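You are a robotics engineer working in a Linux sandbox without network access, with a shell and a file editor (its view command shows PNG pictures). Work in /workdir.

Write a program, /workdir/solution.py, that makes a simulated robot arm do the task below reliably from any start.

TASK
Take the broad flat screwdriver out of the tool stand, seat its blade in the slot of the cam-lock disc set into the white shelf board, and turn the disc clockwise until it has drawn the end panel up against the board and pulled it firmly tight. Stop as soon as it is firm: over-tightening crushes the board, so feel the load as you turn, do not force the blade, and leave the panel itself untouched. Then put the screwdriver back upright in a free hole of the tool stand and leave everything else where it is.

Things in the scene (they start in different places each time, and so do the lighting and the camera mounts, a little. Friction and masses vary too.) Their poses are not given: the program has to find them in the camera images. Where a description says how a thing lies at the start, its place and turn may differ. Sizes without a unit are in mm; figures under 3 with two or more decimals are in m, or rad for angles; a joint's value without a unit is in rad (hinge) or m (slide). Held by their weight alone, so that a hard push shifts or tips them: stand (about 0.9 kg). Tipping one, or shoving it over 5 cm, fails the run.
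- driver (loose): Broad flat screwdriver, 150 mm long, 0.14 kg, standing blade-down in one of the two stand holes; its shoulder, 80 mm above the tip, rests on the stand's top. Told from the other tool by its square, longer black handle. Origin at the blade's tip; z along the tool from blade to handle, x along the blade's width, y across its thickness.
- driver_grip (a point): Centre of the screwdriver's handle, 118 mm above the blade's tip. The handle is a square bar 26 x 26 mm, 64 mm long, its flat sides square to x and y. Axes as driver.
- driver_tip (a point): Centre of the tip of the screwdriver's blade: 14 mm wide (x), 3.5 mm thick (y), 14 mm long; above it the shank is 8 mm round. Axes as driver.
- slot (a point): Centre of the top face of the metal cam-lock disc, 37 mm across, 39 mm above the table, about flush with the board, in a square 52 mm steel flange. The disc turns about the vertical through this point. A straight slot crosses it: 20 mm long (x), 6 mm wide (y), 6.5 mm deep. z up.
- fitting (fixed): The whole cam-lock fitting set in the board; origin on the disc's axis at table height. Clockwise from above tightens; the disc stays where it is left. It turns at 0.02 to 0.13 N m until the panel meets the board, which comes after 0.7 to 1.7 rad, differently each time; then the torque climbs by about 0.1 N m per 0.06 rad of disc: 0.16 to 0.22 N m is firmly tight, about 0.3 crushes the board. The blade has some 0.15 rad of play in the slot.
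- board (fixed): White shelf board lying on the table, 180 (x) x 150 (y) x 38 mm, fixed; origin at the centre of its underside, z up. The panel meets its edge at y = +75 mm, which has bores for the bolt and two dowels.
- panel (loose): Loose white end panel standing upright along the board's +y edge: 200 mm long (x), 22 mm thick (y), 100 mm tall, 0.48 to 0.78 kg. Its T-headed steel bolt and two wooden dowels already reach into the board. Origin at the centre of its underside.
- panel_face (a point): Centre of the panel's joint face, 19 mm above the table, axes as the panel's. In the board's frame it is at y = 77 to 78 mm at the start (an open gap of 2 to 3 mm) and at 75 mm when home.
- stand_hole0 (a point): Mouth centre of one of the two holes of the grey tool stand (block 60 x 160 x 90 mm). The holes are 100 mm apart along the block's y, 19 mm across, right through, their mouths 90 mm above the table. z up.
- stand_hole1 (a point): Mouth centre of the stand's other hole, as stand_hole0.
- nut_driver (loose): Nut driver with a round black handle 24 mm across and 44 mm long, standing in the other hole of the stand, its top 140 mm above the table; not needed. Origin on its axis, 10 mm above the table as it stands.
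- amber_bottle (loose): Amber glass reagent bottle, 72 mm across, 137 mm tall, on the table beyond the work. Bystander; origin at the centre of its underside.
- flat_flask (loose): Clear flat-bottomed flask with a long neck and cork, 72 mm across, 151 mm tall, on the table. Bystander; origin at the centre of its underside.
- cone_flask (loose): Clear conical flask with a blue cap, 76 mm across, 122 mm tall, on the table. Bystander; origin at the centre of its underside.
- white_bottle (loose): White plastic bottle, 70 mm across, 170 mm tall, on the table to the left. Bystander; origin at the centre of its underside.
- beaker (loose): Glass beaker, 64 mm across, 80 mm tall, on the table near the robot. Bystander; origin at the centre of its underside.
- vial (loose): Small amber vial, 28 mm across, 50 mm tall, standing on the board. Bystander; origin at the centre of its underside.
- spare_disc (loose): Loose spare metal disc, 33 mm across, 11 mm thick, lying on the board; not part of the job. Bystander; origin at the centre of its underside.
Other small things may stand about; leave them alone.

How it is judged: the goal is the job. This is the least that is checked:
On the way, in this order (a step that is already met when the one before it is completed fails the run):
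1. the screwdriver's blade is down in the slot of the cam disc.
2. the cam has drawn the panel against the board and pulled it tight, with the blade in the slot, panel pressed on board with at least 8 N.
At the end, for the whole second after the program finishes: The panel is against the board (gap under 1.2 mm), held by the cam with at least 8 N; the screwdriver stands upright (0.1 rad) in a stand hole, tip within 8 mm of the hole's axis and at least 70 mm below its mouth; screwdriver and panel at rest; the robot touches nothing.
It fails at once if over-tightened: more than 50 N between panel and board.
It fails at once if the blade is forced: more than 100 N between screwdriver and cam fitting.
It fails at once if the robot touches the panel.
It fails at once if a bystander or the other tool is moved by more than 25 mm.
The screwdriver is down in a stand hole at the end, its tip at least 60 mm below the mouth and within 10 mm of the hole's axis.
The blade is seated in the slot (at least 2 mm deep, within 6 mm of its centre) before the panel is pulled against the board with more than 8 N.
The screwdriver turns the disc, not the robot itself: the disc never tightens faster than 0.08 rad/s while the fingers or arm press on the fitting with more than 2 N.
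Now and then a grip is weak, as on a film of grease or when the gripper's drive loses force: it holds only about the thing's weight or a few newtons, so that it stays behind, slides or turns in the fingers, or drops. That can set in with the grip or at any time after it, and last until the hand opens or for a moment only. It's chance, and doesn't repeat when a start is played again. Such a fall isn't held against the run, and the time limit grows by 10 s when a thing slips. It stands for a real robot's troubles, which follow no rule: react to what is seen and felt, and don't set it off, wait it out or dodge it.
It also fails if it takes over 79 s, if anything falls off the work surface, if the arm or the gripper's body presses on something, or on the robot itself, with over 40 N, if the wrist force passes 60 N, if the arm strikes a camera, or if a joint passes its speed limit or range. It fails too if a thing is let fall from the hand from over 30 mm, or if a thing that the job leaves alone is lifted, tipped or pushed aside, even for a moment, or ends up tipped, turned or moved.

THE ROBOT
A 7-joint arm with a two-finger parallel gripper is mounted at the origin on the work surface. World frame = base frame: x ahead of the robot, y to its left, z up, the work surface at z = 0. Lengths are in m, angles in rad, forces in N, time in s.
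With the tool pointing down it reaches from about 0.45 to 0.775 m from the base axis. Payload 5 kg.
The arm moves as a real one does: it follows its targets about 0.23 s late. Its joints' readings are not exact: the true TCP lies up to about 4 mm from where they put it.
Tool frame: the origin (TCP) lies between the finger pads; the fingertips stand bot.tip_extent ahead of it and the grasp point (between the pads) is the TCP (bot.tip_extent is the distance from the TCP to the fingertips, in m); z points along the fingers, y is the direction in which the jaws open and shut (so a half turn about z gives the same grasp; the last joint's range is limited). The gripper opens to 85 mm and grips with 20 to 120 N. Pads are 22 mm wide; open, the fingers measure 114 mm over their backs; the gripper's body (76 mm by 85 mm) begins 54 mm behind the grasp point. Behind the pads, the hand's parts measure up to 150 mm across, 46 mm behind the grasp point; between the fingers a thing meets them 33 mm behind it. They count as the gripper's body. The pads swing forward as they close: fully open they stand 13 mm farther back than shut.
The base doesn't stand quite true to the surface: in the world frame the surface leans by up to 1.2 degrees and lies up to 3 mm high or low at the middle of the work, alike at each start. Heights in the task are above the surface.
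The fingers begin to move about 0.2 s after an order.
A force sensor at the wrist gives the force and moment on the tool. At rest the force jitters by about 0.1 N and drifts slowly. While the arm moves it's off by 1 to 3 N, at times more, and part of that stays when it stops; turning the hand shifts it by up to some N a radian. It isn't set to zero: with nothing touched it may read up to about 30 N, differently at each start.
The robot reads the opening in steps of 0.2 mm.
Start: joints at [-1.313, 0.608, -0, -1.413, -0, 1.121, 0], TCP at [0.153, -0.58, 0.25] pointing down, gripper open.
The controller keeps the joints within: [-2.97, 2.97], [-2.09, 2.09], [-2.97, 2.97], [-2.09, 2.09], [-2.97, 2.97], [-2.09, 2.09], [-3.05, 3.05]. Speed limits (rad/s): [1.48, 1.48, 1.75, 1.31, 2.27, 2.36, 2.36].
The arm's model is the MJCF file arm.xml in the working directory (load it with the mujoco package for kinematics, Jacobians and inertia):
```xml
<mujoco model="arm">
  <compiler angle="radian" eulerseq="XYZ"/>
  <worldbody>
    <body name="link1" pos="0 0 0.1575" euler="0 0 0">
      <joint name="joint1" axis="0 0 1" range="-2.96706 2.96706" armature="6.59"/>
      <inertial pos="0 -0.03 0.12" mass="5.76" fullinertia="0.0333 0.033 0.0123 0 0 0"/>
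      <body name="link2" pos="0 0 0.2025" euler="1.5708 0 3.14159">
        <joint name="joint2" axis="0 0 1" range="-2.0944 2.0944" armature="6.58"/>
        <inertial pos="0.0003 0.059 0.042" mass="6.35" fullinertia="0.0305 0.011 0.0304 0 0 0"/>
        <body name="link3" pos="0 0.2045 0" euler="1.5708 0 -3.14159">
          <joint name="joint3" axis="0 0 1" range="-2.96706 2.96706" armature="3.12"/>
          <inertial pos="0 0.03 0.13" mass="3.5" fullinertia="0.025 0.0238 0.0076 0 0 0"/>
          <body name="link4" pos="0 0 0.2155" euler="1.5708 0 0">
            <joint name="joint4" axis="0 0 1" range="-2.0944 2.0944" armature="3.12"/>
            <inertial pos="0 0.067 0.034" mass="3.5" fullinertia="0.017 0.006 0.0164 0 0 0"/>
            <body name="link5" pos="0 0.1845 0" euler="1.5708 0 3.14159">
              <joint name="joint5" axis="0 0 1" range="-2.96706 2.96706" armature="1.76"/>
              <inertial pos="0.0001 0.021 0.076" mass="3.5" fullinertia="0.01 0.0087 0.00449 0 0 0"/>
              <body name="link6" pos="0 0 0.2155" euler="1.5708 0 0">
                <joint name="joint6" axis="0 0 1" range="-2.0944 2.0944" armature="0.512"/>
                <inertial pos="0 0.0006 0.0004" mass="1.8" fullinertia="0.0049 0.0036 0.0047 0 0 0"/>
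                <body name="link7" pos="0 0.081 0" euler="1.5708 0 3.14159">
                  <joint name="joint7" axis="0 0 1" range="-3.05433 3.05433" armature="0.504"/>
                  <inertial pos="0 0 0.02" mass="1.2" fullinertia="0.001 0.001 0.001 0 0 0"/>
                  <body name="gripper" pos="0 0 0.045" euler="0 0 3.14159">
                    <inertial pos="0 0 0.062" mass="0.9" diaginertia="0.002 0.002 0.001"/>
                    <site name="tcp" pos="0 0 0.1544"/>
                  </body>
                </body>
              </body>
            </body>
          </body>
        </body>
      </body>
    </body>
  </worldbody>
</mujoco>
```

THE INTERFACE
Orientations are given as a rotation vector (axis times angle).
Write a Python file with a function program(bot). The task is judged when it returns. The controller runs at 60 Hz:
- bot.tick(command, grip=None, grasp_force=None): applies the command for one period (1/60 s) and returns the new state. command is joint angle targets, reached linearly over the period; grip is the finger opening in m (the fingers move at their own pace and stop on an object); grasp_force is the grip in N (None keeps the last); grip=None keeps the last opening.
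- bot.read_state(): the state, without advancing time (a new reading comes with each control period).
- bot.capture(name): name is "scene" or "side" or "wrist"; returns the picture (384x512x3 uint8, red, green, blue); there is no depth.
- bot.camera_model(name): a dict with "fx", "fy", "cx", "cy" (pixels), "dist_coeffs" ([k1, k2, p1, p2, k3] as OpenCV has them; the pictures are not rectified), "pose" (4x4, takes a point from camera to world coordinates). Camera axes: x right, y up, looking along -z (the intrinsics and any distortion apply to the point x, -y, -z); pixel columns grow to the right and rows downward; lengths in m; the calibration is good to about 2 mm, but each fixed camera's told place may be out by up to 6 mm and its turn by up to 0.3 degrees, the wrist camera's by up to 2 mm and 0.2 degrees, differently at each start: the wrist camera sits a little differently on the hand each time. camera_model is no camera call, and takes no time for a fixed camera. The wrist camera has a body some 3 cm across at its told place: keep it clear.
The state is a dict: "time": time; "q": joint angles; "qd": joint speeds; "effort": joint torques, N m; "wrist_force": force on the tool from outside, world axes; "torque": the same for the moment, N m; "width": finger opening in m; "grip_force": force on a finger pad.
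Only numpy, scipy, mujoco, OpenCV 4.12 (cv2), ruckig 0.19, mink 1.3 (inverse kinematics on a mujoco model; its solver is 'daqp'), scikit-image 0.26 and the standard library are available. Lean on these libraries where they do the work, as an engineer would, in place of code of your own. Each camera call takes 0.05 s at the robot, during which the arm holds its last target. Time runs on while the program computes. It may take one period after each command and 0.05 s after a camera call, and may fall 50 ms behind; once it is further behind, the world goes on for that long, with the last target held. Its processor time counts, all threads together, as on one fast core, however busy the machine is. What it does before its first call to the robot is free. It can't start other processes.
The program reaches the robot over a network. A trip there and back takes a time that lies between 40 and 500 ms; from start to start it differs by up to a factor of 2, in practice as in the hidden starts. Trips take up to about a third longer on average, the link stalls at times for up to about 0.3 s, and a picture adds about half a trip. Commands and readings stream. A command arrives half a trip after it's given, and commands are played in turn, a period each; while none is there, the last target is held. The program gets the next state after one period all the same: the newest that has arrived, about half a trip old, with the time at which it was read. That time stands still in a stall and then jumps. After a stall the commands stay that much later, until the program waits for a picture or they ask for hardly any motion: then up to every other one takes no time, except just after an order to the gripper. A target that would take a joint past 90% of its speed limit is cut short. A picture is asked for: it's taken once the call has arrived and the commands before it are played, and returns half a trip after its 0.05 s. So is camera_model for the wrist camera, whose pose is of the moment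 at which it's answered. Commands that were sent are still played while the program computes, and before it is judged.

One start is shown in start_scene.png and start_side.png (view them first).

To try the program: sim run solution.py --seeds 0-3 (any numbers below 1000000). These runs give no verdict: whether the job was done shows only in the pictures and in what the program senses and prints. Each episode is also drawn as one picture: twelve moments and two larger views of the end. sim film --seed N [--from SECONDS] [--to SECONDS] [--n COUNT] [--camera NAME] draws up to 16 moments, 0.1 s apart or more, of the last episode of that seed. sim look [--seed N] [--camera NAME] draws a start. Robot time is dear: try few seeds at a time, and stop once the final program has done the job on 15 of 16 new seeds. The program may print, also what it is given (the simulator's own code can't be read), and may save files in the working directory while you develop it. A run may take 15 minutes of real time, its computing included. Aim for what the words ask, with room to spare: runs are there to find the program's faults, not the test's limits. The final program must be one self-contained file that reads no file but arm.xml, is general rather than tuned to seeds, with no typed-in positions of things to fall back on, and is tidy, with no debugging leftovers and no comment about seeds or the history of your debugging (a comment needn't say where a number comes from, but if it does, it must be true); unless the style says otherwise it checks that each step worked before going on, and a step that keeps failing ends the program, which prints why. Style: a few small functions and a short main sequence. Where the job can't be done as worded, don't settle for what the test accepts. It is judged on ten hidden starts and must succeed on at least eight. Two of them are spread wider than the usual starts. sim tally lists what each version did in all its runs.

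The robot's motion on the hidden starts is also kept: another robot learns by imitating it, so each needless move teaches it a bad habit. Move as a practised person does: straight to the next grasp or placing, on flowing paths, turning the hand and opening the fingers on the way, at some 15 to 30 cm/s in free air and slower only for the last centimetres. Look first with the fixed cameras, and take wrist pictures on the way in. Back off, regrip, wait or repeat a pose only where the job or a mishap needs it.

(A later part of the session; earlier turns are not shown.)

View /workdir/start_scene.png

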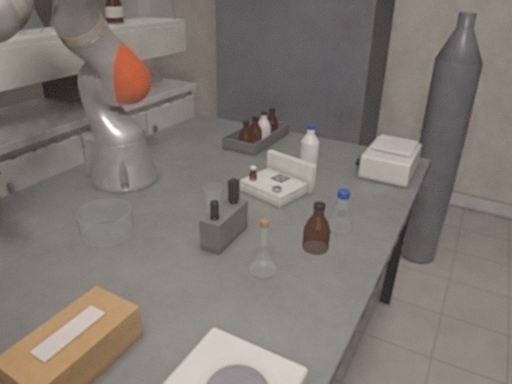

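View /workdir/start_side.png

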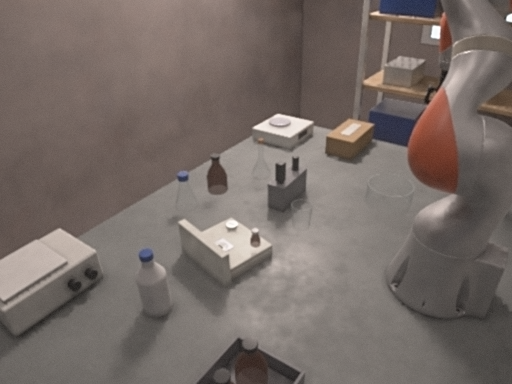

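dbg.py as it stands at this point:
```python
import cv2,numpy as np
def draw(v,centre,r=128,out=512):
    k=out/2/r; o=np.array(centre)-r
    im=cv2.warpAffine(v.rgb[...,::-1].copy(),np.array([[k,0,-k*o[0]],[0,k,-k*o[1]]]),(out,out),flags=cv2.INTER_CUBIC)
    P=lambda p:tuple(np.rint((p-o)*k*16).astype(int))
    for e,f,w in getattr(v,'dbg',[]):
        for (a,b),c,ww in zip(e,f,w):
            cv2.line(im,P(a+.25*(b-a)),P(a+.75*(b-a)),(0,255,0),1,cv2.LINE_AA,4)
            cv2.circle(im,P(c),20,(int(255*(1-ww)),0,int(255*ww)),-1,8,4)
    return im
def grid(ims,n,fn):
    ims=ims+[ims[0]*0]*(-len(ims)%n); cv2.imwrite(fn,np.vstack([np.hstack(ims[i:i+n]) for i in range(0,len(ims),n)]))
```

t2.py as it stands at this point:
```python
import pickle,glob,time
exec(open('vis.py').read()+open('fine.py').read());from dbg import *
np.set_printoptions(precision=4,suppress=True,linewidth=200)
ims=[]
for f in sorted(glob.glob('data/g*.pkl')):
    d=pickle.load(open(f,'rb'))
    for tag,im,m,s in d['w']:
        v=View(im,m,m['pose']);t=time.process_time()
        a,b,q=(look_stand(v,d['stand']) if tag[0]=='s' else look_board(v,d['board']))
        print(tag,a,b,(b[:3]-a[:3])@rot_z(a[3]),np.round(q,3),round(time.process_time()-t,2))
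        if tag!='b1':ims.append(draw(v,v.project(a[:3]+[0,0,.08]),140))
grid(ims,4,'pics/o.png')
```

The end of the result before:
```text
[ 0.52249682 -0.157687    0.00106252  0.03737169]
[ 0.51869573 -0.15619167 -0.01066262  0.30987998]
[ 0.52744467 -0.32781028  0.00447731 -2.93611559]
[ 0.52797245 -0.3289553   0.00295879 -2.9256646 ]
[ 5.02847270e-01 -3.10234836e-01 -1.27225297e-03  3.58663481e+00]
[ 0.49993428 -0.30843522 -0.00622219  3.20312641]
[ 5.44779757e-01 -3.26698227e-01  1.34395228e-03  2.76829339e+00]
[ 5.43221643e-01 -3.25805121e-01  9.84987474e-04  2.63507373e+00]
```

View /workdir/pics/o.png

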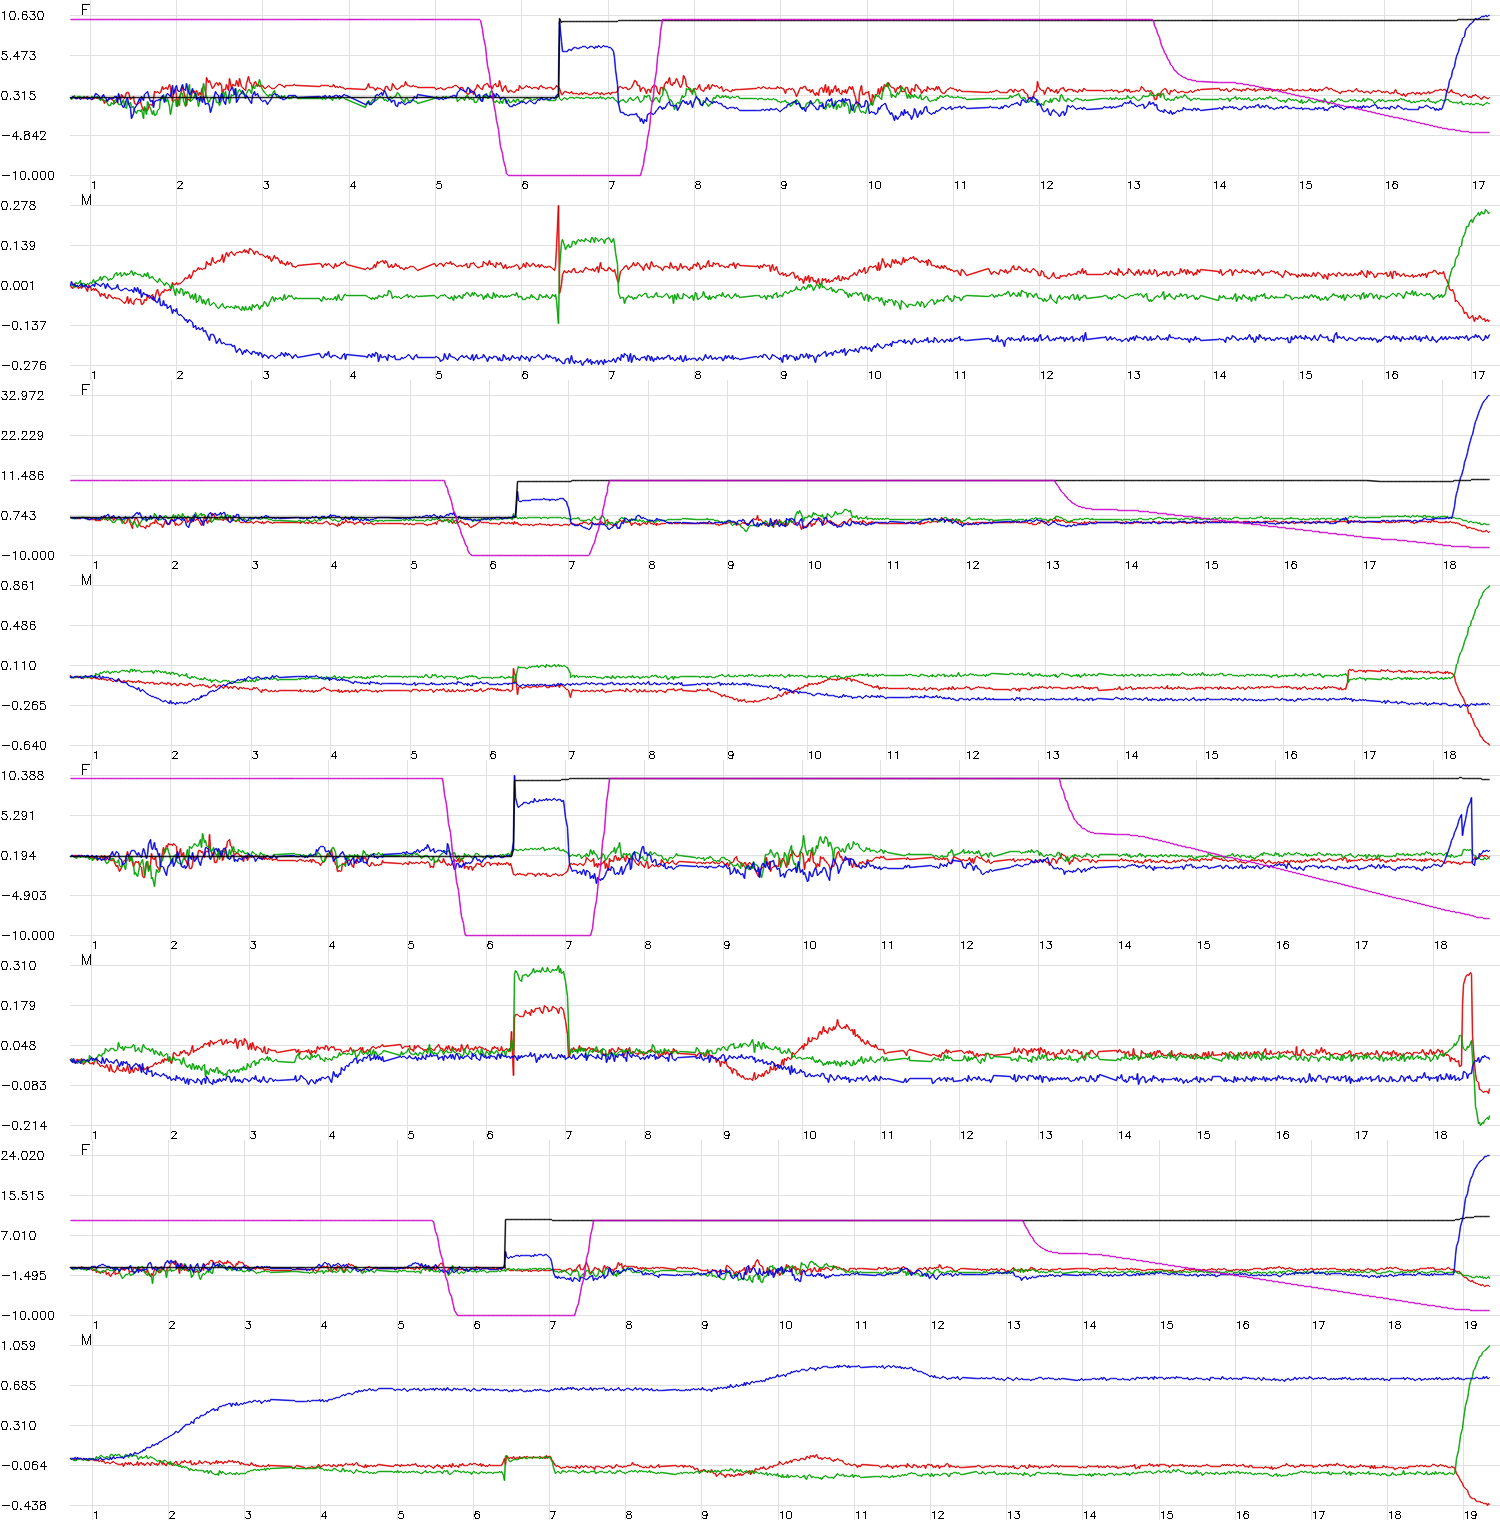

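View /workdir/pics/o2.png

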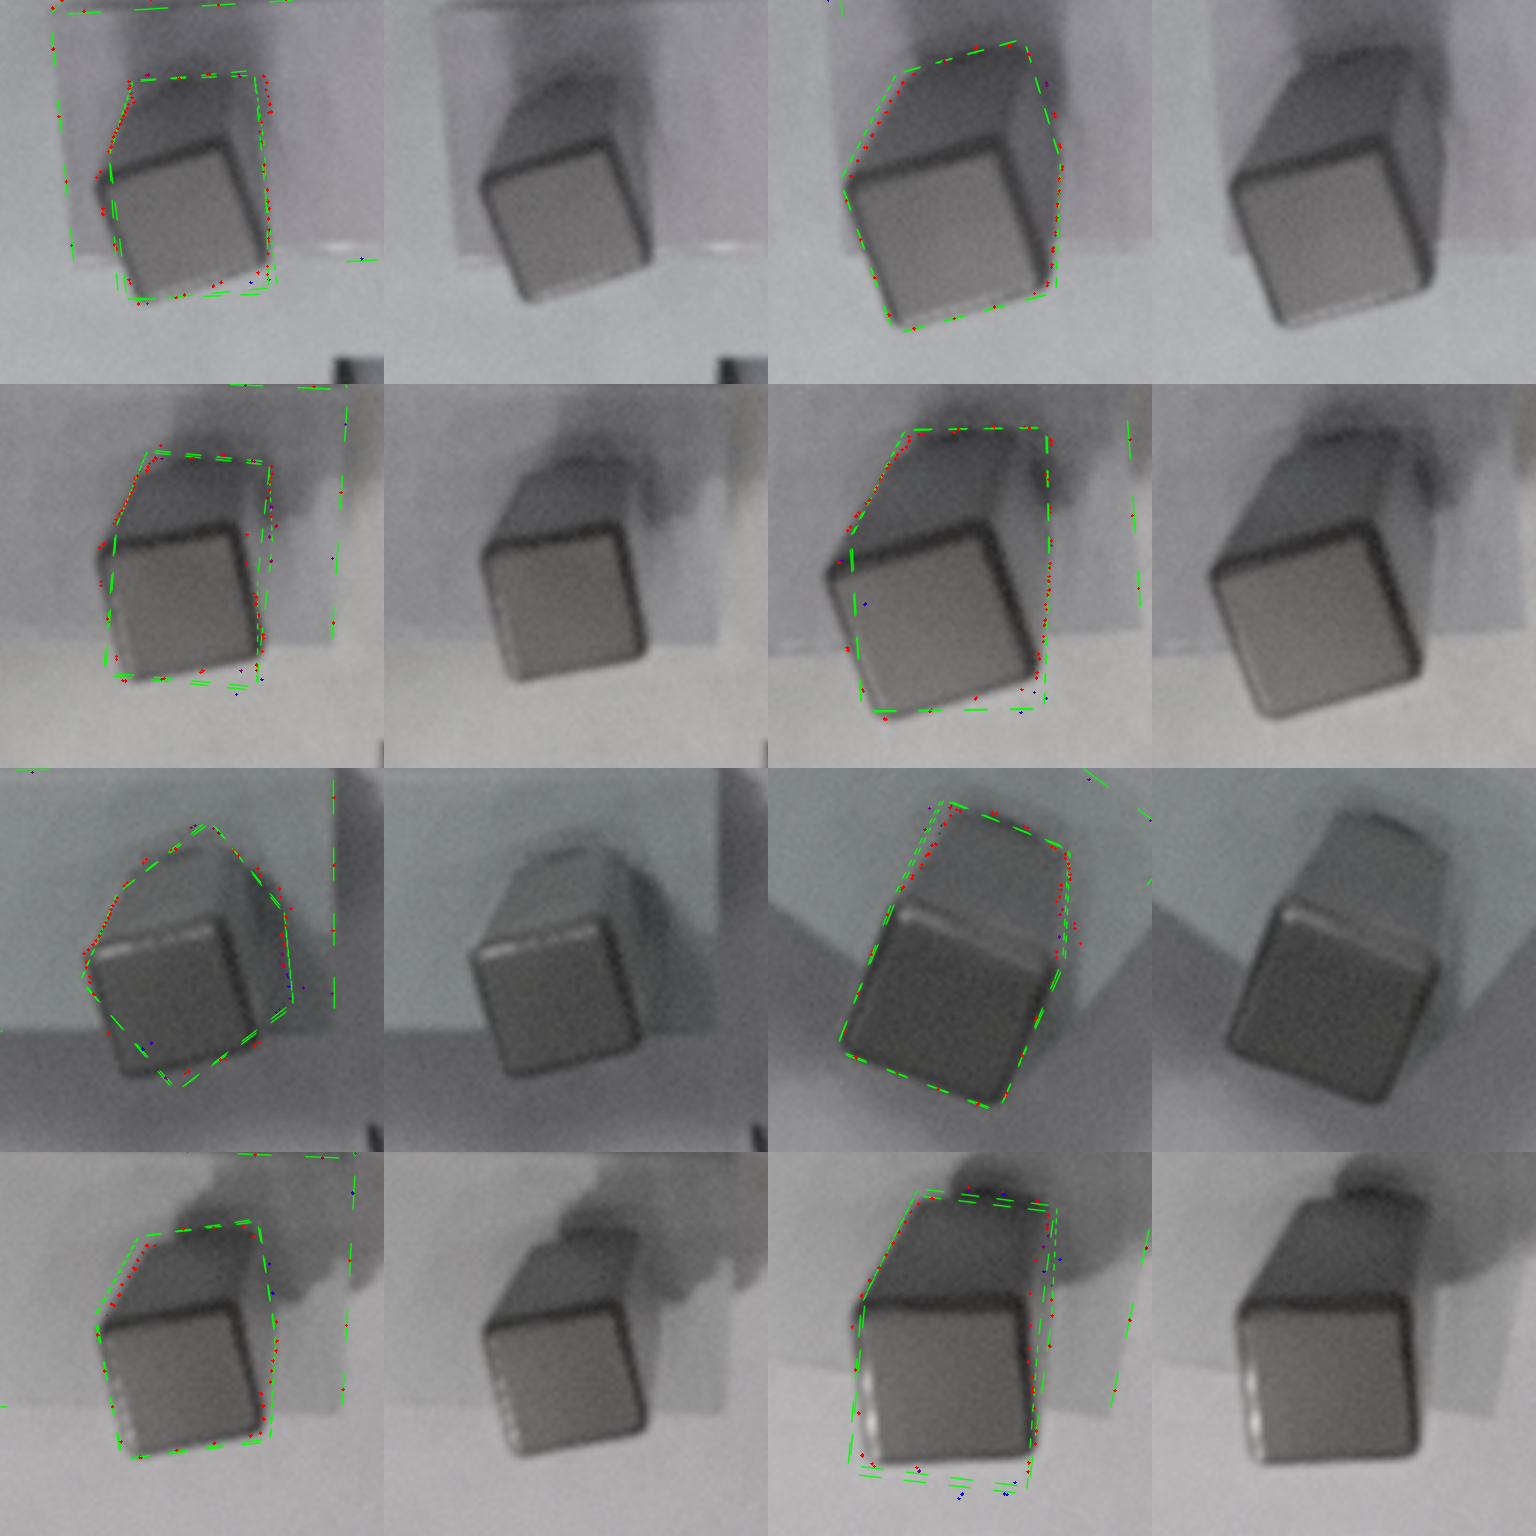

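```bash
cd /workdir; cat >> fine.py <<'E'
def match_rectangle(view,half,centre,turns,reach,rises=(0,),cell=.0005,soft=3.,blur=1.):
    """Best (score, pose) of a level rectangle near `centre` (x, y, z, yaw)."""
    half=np.array(half); best=(-1,centre)
    nx,ny=np.ceil((half*1.07+reach)/cell).astype(int)+2
    patch=np.dstack([*np.meshgrid(np.arange(-nx,nx+1),np.arange(-ny,ny+1)),np.zeros((2*ny+1,2*nx+1))])*cell
    r=int(reach/cell); n=(.8*half/cell).astype(int)*2+1
    smooth=cv2.GaussianBlur(view.rgb.astype(np.float32),(0,0),.6)
    for turn in turns:
        pose=centre+[0,0,0,turn]
        flat=view.sample(place(patch,pose),smooth)
        maps=[]
        for axis in (0,1):
            g=cv2.Sobel(flat,-1,1-axis,axis,scale=1/8*.001/cell)
            along=lambda k:(1,int(k)) if axis==0 else (int(k),1)
            g=cv2.blur(g,along(5)); g/=np.sqrt((g*g).mean(2,keepdims=True)+soft**2)
            g=cv2.blur(g,along(n[1-axis])); g=np.sqrt((g*g).mean(2))
            maps.append(cv2.GaussianBlur(g,(0,0),blur))
        for rise in rises:
            k=(view.eye[2]-pose[2])/(view.eye[2]-pose[2]-rise)
            hx,hy=half*k/cell
            at=lambda m,x,y: cv2.getRectSubPix(m,(2*r+1,2*r+1),(nx+x,ny+y))
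            s=sum(np.sqrt(m) for m in (at(maps[0],hx,0),at(maps[0],-hx,0),at(maps[1],0,hy),at(maps[1],0,-hy)))/4
            _,score,_,(i,j)=cv2.minMaxLoc(s)
            if score>best[0]:
                c=place([(i-r)*cell,(j-r)*cell,0],pose)
                best=score,np.r_[view.eye+(c-view.eye)/k,pose[3]]
    return best
def rect(half): 
    c=np.array([[1,1,0],[-1,1,0],[-1,-1,0],[1,-1,0]])*[*half,0]
    return np.stack([c,np.roll(c,-1,0)],1)
def show(view,half,pose):
    e=view.project(place(cut(rect(half),.008),pose)); view.dbg=getattr(view,'dbg',[])+[(e,e.mean(1)*0,np.ones(len(e)))]
def look_stand(view,stand):
    s0,h=match_dark(view,HANDLE,np.r_[place([0,.05,0],stand),stand[3]],[0],45)
    s1,h=match_rectangle(view,[.0125]*2,h+[0,0,.159,0],np.arange(-.8,.8,.1),.012,cell=.0007)
    s2,n=match_dark(view,NUT,np.r_[h[:3]-rot_z(stand[3])@[0,.1,.159],0],[0],30)
    d=h-n
    stand=np.r_[(h+n)[:2]/2,.09,np.arctan2(-d[0],d[1])]
    s3,stand=match_rectangle(view,[.03,.08],stand,np.arange(-.08,.081,.02),.006,np.arange(-.012,.0121,.001),cell=.001,soft=1.5,blur=.6)
    h[:3]=on_plane(view,view.project(h[:3]),stand[2]+.069)
    s4,h=match_rectangle(view,[.0125]*2,h,np.arange(-.1,.101,.02),.002,cell=.0004,blur=1.5)
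    show(view,[.03,.08],stand);show(view,[.0125]*2,h)
    return stand-[0,0,.09,0],h-[0,0,.159,0],(s0,s1,s2,s3,s4,np.linalg.norm(d[:2]))
E
cat > t2.py <<'E'
import pickle,glob,time
exec(open('vis.py').read()+open('fine.py').read());from dbg import *
np.set_printoptions(precision=4,suppress=True,linewidth=200)
ims=[]
for f in sorted(glob.glob('data/[gh]*.pkl')):
    d=pickle.load(open(f,'rb'))
    for tag,im,m,s in d['w'][:2 if 'h1' in f else 1]:
        v=View(im,m,m['pose']);t=time.process_time()
        a,b,q=look_stand(v,d['stand'])
        print(tag,a,b,(b[:3]-a[:3])@rot_z(a[3]),np.round(q,3),round(time.process_time()-t,2))
        ims.append(draw(v,v.project(a[:3]+[0,0,.1]),120))
grid(ims,4,'pics/o.png')
E
python t2.py
```

View /workdir/pics/o.png

```text
Traceback (most recent call last):
  File "/workdir/t2.py", line 9, in <module>
    a,b,q=look_stand(v,d['stand'])
          ~~~~~~~~~~^^^^^^^^^^^^^^
  File "<string>", line 227, in look_stand
  File "<string>", line 214, in match_rectangle
  File "<string>", line 213, in <lambda>
cv2.error: OpenCV(4.12.0) :-1: error: (-5:Bad argument) in function 'getRectSubPix'
> Overload resolution failed:
>  - Can't parse 'center'. Sequence item with index 1 has a wrong type
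>  - Can't parse 'center'. Sequence item with index 1 has a wrong type
```

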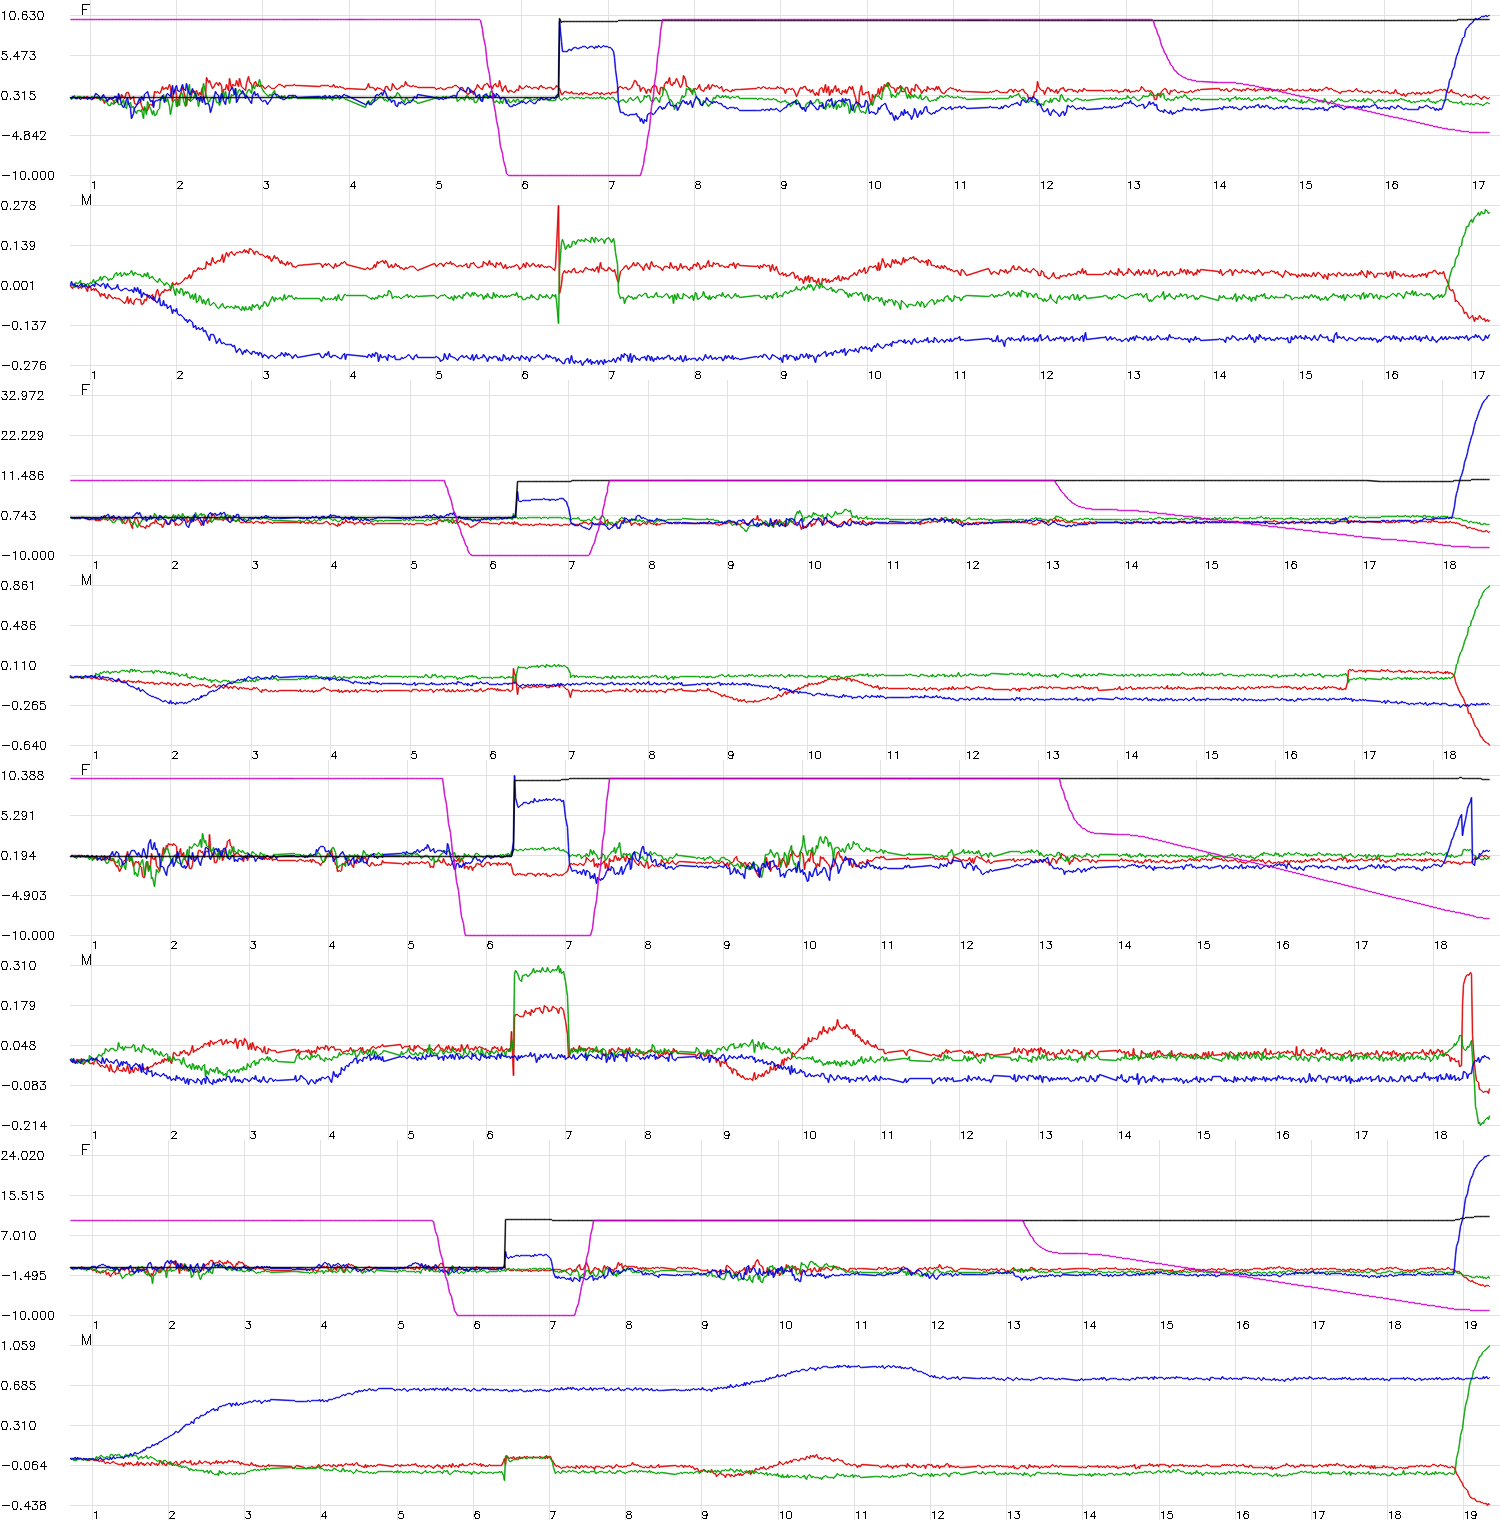

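```bash
cd /workdir; sed -i 's/(nx+x,ny+y))/(float(nx+x),float(ny+y)))/' fine.py; rm pics/o.png; python t2.py
```

View /workdir/pics/o.png

```text
s0 [ 0.45   -0.3614  0.003  -0.3249] [ 0.4679 -0.3137  0.003  -0.0942] [0.0017 0.0509 0.    ] [0.202 0.879 0.392 0.823 0.894 0.1  ] 0.12
s0 [ 0.4919 -0.3861  0.012   0.2863] [ 0.4727 -0.3338  0.012   0.1094] [-0.0037  0.0556  0.    ] [0.285 0.908 0.305 0.786 0.893 0.103] 0.12
s0 [ 0.3998 -0.2797  0.      2.9985] [ 0.3907 -0.3311  0.      3.1522] [0.0017 0.0522 0.    ] [0.305 0.97  0.301 0.921 0.977 0.103] 0.12
s0 [ 0.4306 -0.3308  0.      0.1156] [ 0.4232 -0.276   0.      0.2447] [-0.0011  0.0552  0.    ] [0.34  0.954 0.426 0.762 0.968 0.1  ] 0.12
s0 [ 0.5226 -0.2078  0.      0.0538] [ 0.5228 -0.1563  0.      0.32  ] [0.003  0.0514 0.    ] [0.21  0.957 0.298 0.931 0.974 0.099] 0.12
s1 [ 0.5229 -0.2093  0.      0.0546] [ 0.523  -0.1569  0.      0.32  ] [0.003  0.0523 0.    ] [0.243 0.96  0.326 0.911 0.972 0.099] 0.11
s0 [ 0.5085 -0.2743 -0.     -2.8436] [ 0.5265 -0.3263 -0.     -2.6474] [-0.0019  0.055   0.    ] [0.236 0.95  0.378 0.831 0.969 0.099] 0.11
s1 [ 0.5223 -0.2837  0.012  -2.8463] [ 0.5315 -0.327   0.012  -2.6274] [0.0038 0.0441 0.    ] [0.229 0.943 0.434 0.798 0.972 0.098] 0.11
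s0 [ 0.5063 -0.2495 -0.01    2.863 ] [ 0.4984 -0.3052 -0.01    3.1722] [-0.0077  0.0558  0.    ] [0.127 0.903 0.4   0.764 0.923 0.098] 0.11
s1 [ 0.5089 -0.2563 -0.001   2.932 ] [ 0.5009 -0.3082 -0.001   3.1722] [-0.003   0.0524  0.    ] [0.21  0.864 0.357 0.807 0.882 0.1  ] 0.11
s0 [ 0.5653 -0.2845 -0.011   2.5918] [ 0.5405 -0.3211 -0.011   2.818 ] [0.002  0.0442 0.    ] [0.248 0.966 0.418 0.798 0.961 0.097] 0.11
s1 [ 0.566  -0.2837 -0.009   2.5869] [ 0.5395 -0.3243 -0.009   2.778 ] [0.0012 0.0484 0.    ] [0.298 0.929 0.423 0.862 0.952 0.097] 0.11
```

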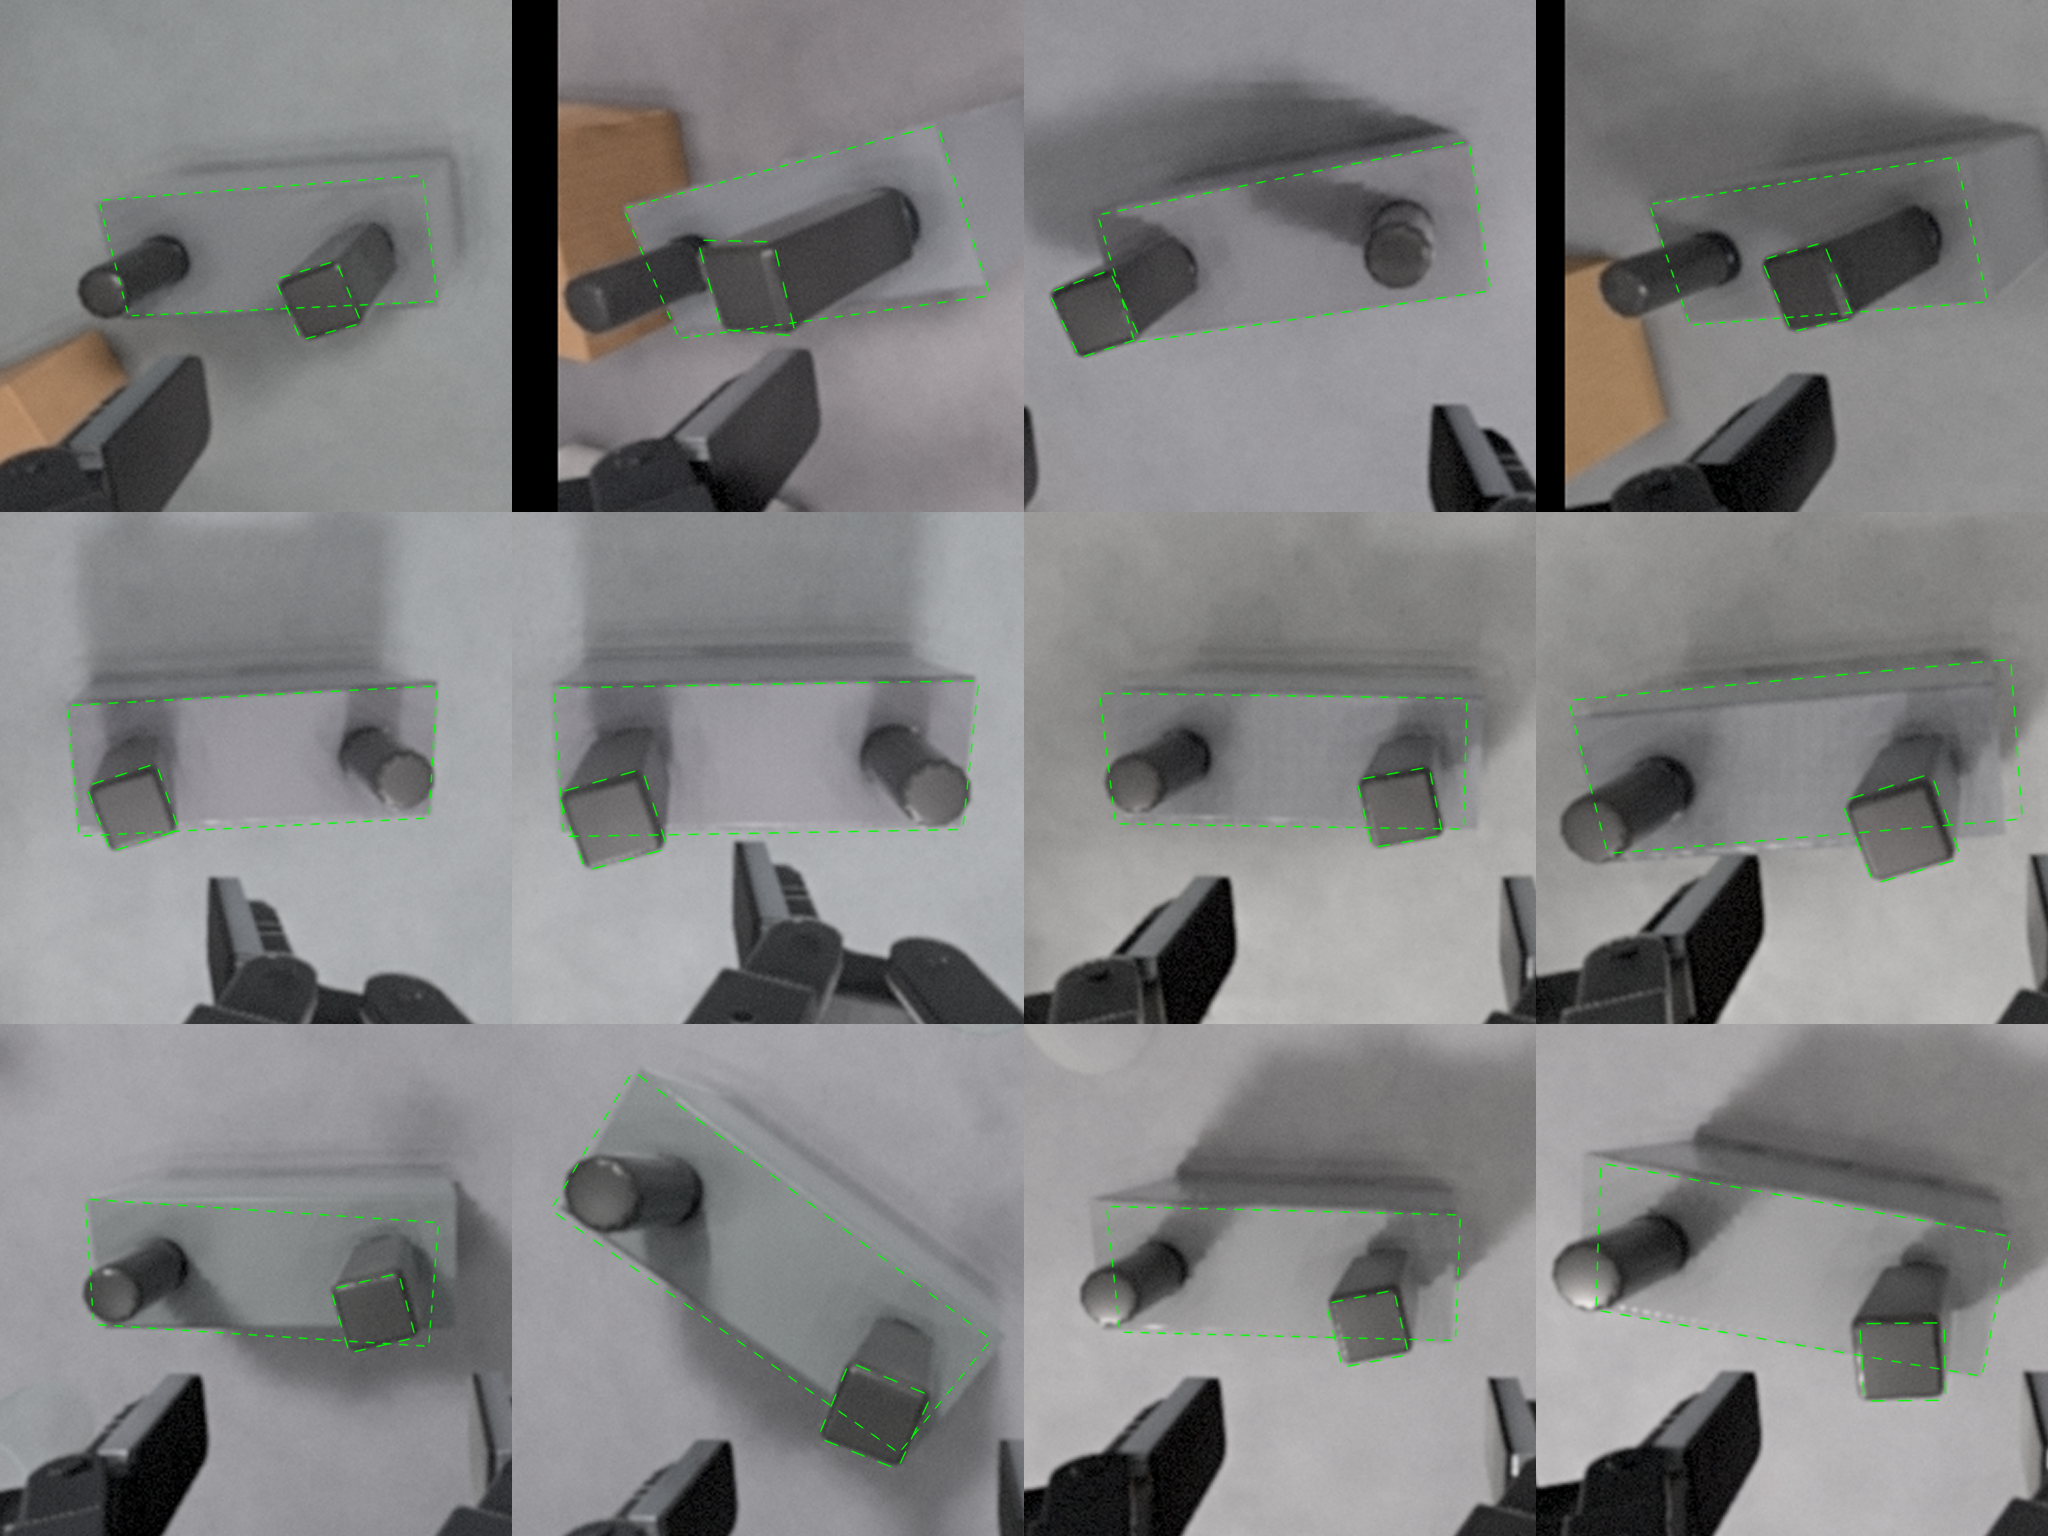

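```bash
cd /workdir; cat > t4.py <<'E'
import pickle,glob,time
exec(open('vis.py').read()+open('fine.py').read());from dbg import *
np.set_printoptions(precision=4,suppress=True,linewidth=200)
ims=[]
TOP=cut(rect([.09,.075])[1:]+[0,-.035,-.001],.015); FL=cut(rect([.026]*2),.013)
PT=cut(rect([.1,.011])+[0,.0535,.061],.02)
def blob(v,pose):
    patch=np.dstack([*np.meshgrid(np.arange(-26,27),np.arange(-14,15)),np.zeros((29,53))])*.0005
    for _ in range(2):
        g=v.sample(place(patch,pose),v.grey); lo,hi=np.percentile(g,[8,60])
        m=cv2.moments(np.clip(.5+((lo+hi)/2-g)/(hi-lo)*2.5,0,1).astype(np.float32))
        pose=np.r_[place([(m['m10']/m['m00']-26)*.0005,(m['m01']/m['m00']-14)*.0005,0],pose),pose[3]+.5*np.arctan2(2*m['mu11'],m['mu20']-m['mu02'])]
    return pose,np.sqrt(12*np.array([m['mu20'],m['mu02']])/m['m00'])*.5
for f in sorted(glob.glob('data/[gh]*.pkl')):
    d=pickle.load(open(f,'rb'));print()
    for tag,im,m,s in d['w']:
        if tag[0]!='b':continue
        v=View(im,m,m['pose'])
        if tag=='b0':b,sl,q=look_board(v,d['board'])
        p=np.r_[place([0,.035,.039],b),b[3]]
        p1,q1=fit_edges(v,np.r_[TOP,FL],p,(4,3,2,2),[.01,.01,.01,.1])
        p2,q2=fit_edges(v,FL,p1,(2,2),[.01,.01,.01,.1])
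        p3,q3=fit_edges(v,PT,p1,(3,2,2),[.01,.01,.01,.1])
        sp,sz=blob(v,np.r_[p1[:3],sl[3]])
        print(tag,m['pose'][2,3].round(3),p1,round(q1,2),p2[:3],round(q2,2),p3[2].round(4),'slot',((sp-p1)[:2]*1000).round(1),sp[3].round(3),sz.round(1))
E
python t4.py
```

```text

b0 0.374 [ 0.5969  0.0699  0.0402 -0.342 ] 0.81 [0.5984 0.0707 0.0359] 0.92 0.0365 slot [0.1 1.4] -0.343 [17.8  4.9]
b1 0.239 [ 0.5947  0.0734  0.0398 -0.3357] 0.76 [0.5975 0.0731 0.0369] 0.74 0.0357 slot [-0.6  0.8] -0.348 [18.   5.1]
b2 0.324 [ 0.5968  0.0691  0.0396 -0.344 ] 0.79 [0.5974 0.0699 0.0368] 0.97 0.0367 slot [0.4 1.8] -0.348 [18.4  5. ]

b0 0.374 [0.5968 0.2935 0.0349 0.3104] 0.98 [0.597  0.2938 0.0333] 1.0 0.0312 slot [-0.6  0.1] 0.226 [18.3  5.4]
b1 0.191 [0.5952 0.2962 0.034  0.3197] 0.88 [0.5958 0.2969 0.0326] 0.88 0.0341 slot [-0.9 -0.2] 0.214 [17.   5.1]
b2 0.324 [0.5957 0.2928 0.0346 0.3117] 0.92 [0.5958 0.2931 0.0335] 0.92 0.031 slot [-0.4  0.6] 0.225 [18.9  5.4]

b0 0.374 [0.5685 0.1317 0.0388 0.0562] 0.87 [0.5678 0.1321 0.0412] 0.69 0.033 slot [-0.5  0.4] 0.019 [18.3  4.8]
b1 0.189 [0.5671 0.1329 0.0373 0.0595] 0.83 [0.5669 0.1327 0.0373] 0.71 0.0358 slot [-1.2  0. ] 0.024 [18.2  5. ]
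b2 0.324 [0.5685 0.1316 0.0385 0.0556] 0.95 [0.5686 0.1317 0.0362] 0.98 0.0341 slot [-0.4  0.9] 0.016 [18.5  4.8]

b0 0.374 [ 0.4456  0.0084  0.0402 -0.2909] 0.88 [0.4465 0.0089 0.0362] 1.0 0.0364 slot [0.4 1.1] -0.385 [18.8  4.8]
b1 0.231 [ 0.4438  0.0114  0.0394 -0.2855] 0.69 [0.4439 0.0116 0.0391] 1.0 0.0389 slot [0.  0.6] -0.376 [18.9  5.1]
b2 0.324 [ 0.4453  0.0067  0.0395 -0.2916] 0.77 [0.4458 0.0079 0.0381] 1.0 0.0363 slot [0.4 1.8] -0.383 [18.9  4.7]

b0 0.369 [ 0.6796  0.0574  0.0366 -0.2981] 0.9 [0.6799 0.0573 0.0357] 0.95 0.0343 slot [ 0.4 -0.3] -0.339 [18.7  5. ]
b1 0.328 [ 0.6796  0.0572  0.0361 -0.2975] 0.88 [0.6798 0.0571 0.035 ] 0.89 0.0308 slot [0.  0.1] -0.426 [20.3  5.7]
b2 0.298 [ 0.6796  0.0572  0.0355 -0.2979] 0.77 [0.6798 0.0574 0.0343] 0.79 0.0359 slot [ 2.9 -1.1] -0.377 [14.8  6.6]
b3 0.285 [ 0.6794  0.0572  0.0356 -0.2973] 0.74 [0.6797 0.0574 0.0344] 0.77 0.0302 slot [ 3.6 -1.2] -0.418 [12.7  6.8]

b0 0.369 [ 0.5898  0.1668  0.0385 -0.0921] 0.65 [0.5905 0.1673 0.0333] 0.74 0.032 slot [0.9 0.1] -0.193 [18.3  4.9]
b1 0.329 [ 0.5898  0.1667  0.0374 -0.0912] 0.7 [0.5908 0.1671 0.0348] 0.56 0.0308 slot [0.3 0.6] -0.297 [19.9  6.2]
b2 0.299 [ 0.5897  0.1668  0.0376 -0.0903] 0.64 [0.5914 0.1666 0.0394] 0.51 0.0293 slot [ 3.2 -0.3] -0.193 [15.7  6.7]
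b3 0.278 [ 0.5896  0.1665  0.0364 -0.0901] 0.58 [0.5908 0.167  0.0359] 0.49 0.0289 slot [ 5.3 -0.2] -0.133 [11.6  6.4]

b0 0.369 [ 0.6131  0.124   0.0399 -0.194 ] 0.72 [0.6115 0.1253 0.0324] 0.98 0.0341 slot [0.8 0.4] -0.235 [17.8  5. ]
b1 0.33 [ 0.6131  0.1238  0.0384 -0.1934] 0.76 [0.612  0.1249 0.0324] 0.9 0.0323 slot [1.4 0.3] -0.225 [17.   5.1]
b2 0.3 [ 0.6131  0.1239  0.0387 -0.1935] 0.72 [0.6118 0.1251 0.0342] 0.85 0.0328 slot [2.6 0.1] -0.182 [17.5  5.8]
b3 0.278 [ 0.613   0.1242  0.0392 -0.1934] 0.71 [0.6124 0.1249 0.036 ] 0.81 0.033 slot [ 1.4 -1.8] 0.116 [21.1  7.2]

b0 0.369 [ 0.6228  0.0996  0.0387 -0.1553] 0.85 [0.6223 0.0999 0.0355] 0.98 0.0334 slot [-0.   0.1] -0.253 [18.4  4.4]
b1 0.33 [ 0.6226  0.0994  0.038  -0.1562] 0.83 [0.6223 0.0995 0.0362] 0.73 0.0375 slot [-0.4  0.3] -0.359 [20.4  6.2]
b2 0.3 [ 0.6225  0.0996  0.0375 -0.1554] 0.72 [0.6205 0.0998 0.0244] 0.82 0.036 slot [-2.   1.9] -0.54 [25.1  6.7]
b3 0.276 [ 0.6224  0.0996  0.0373 -0.1567] 0.74 [0.6226 0.0997 0.0374] 0.68 0.0362 slot [ 2.9 -1.5] -0.672 [15.2  8.2]
```

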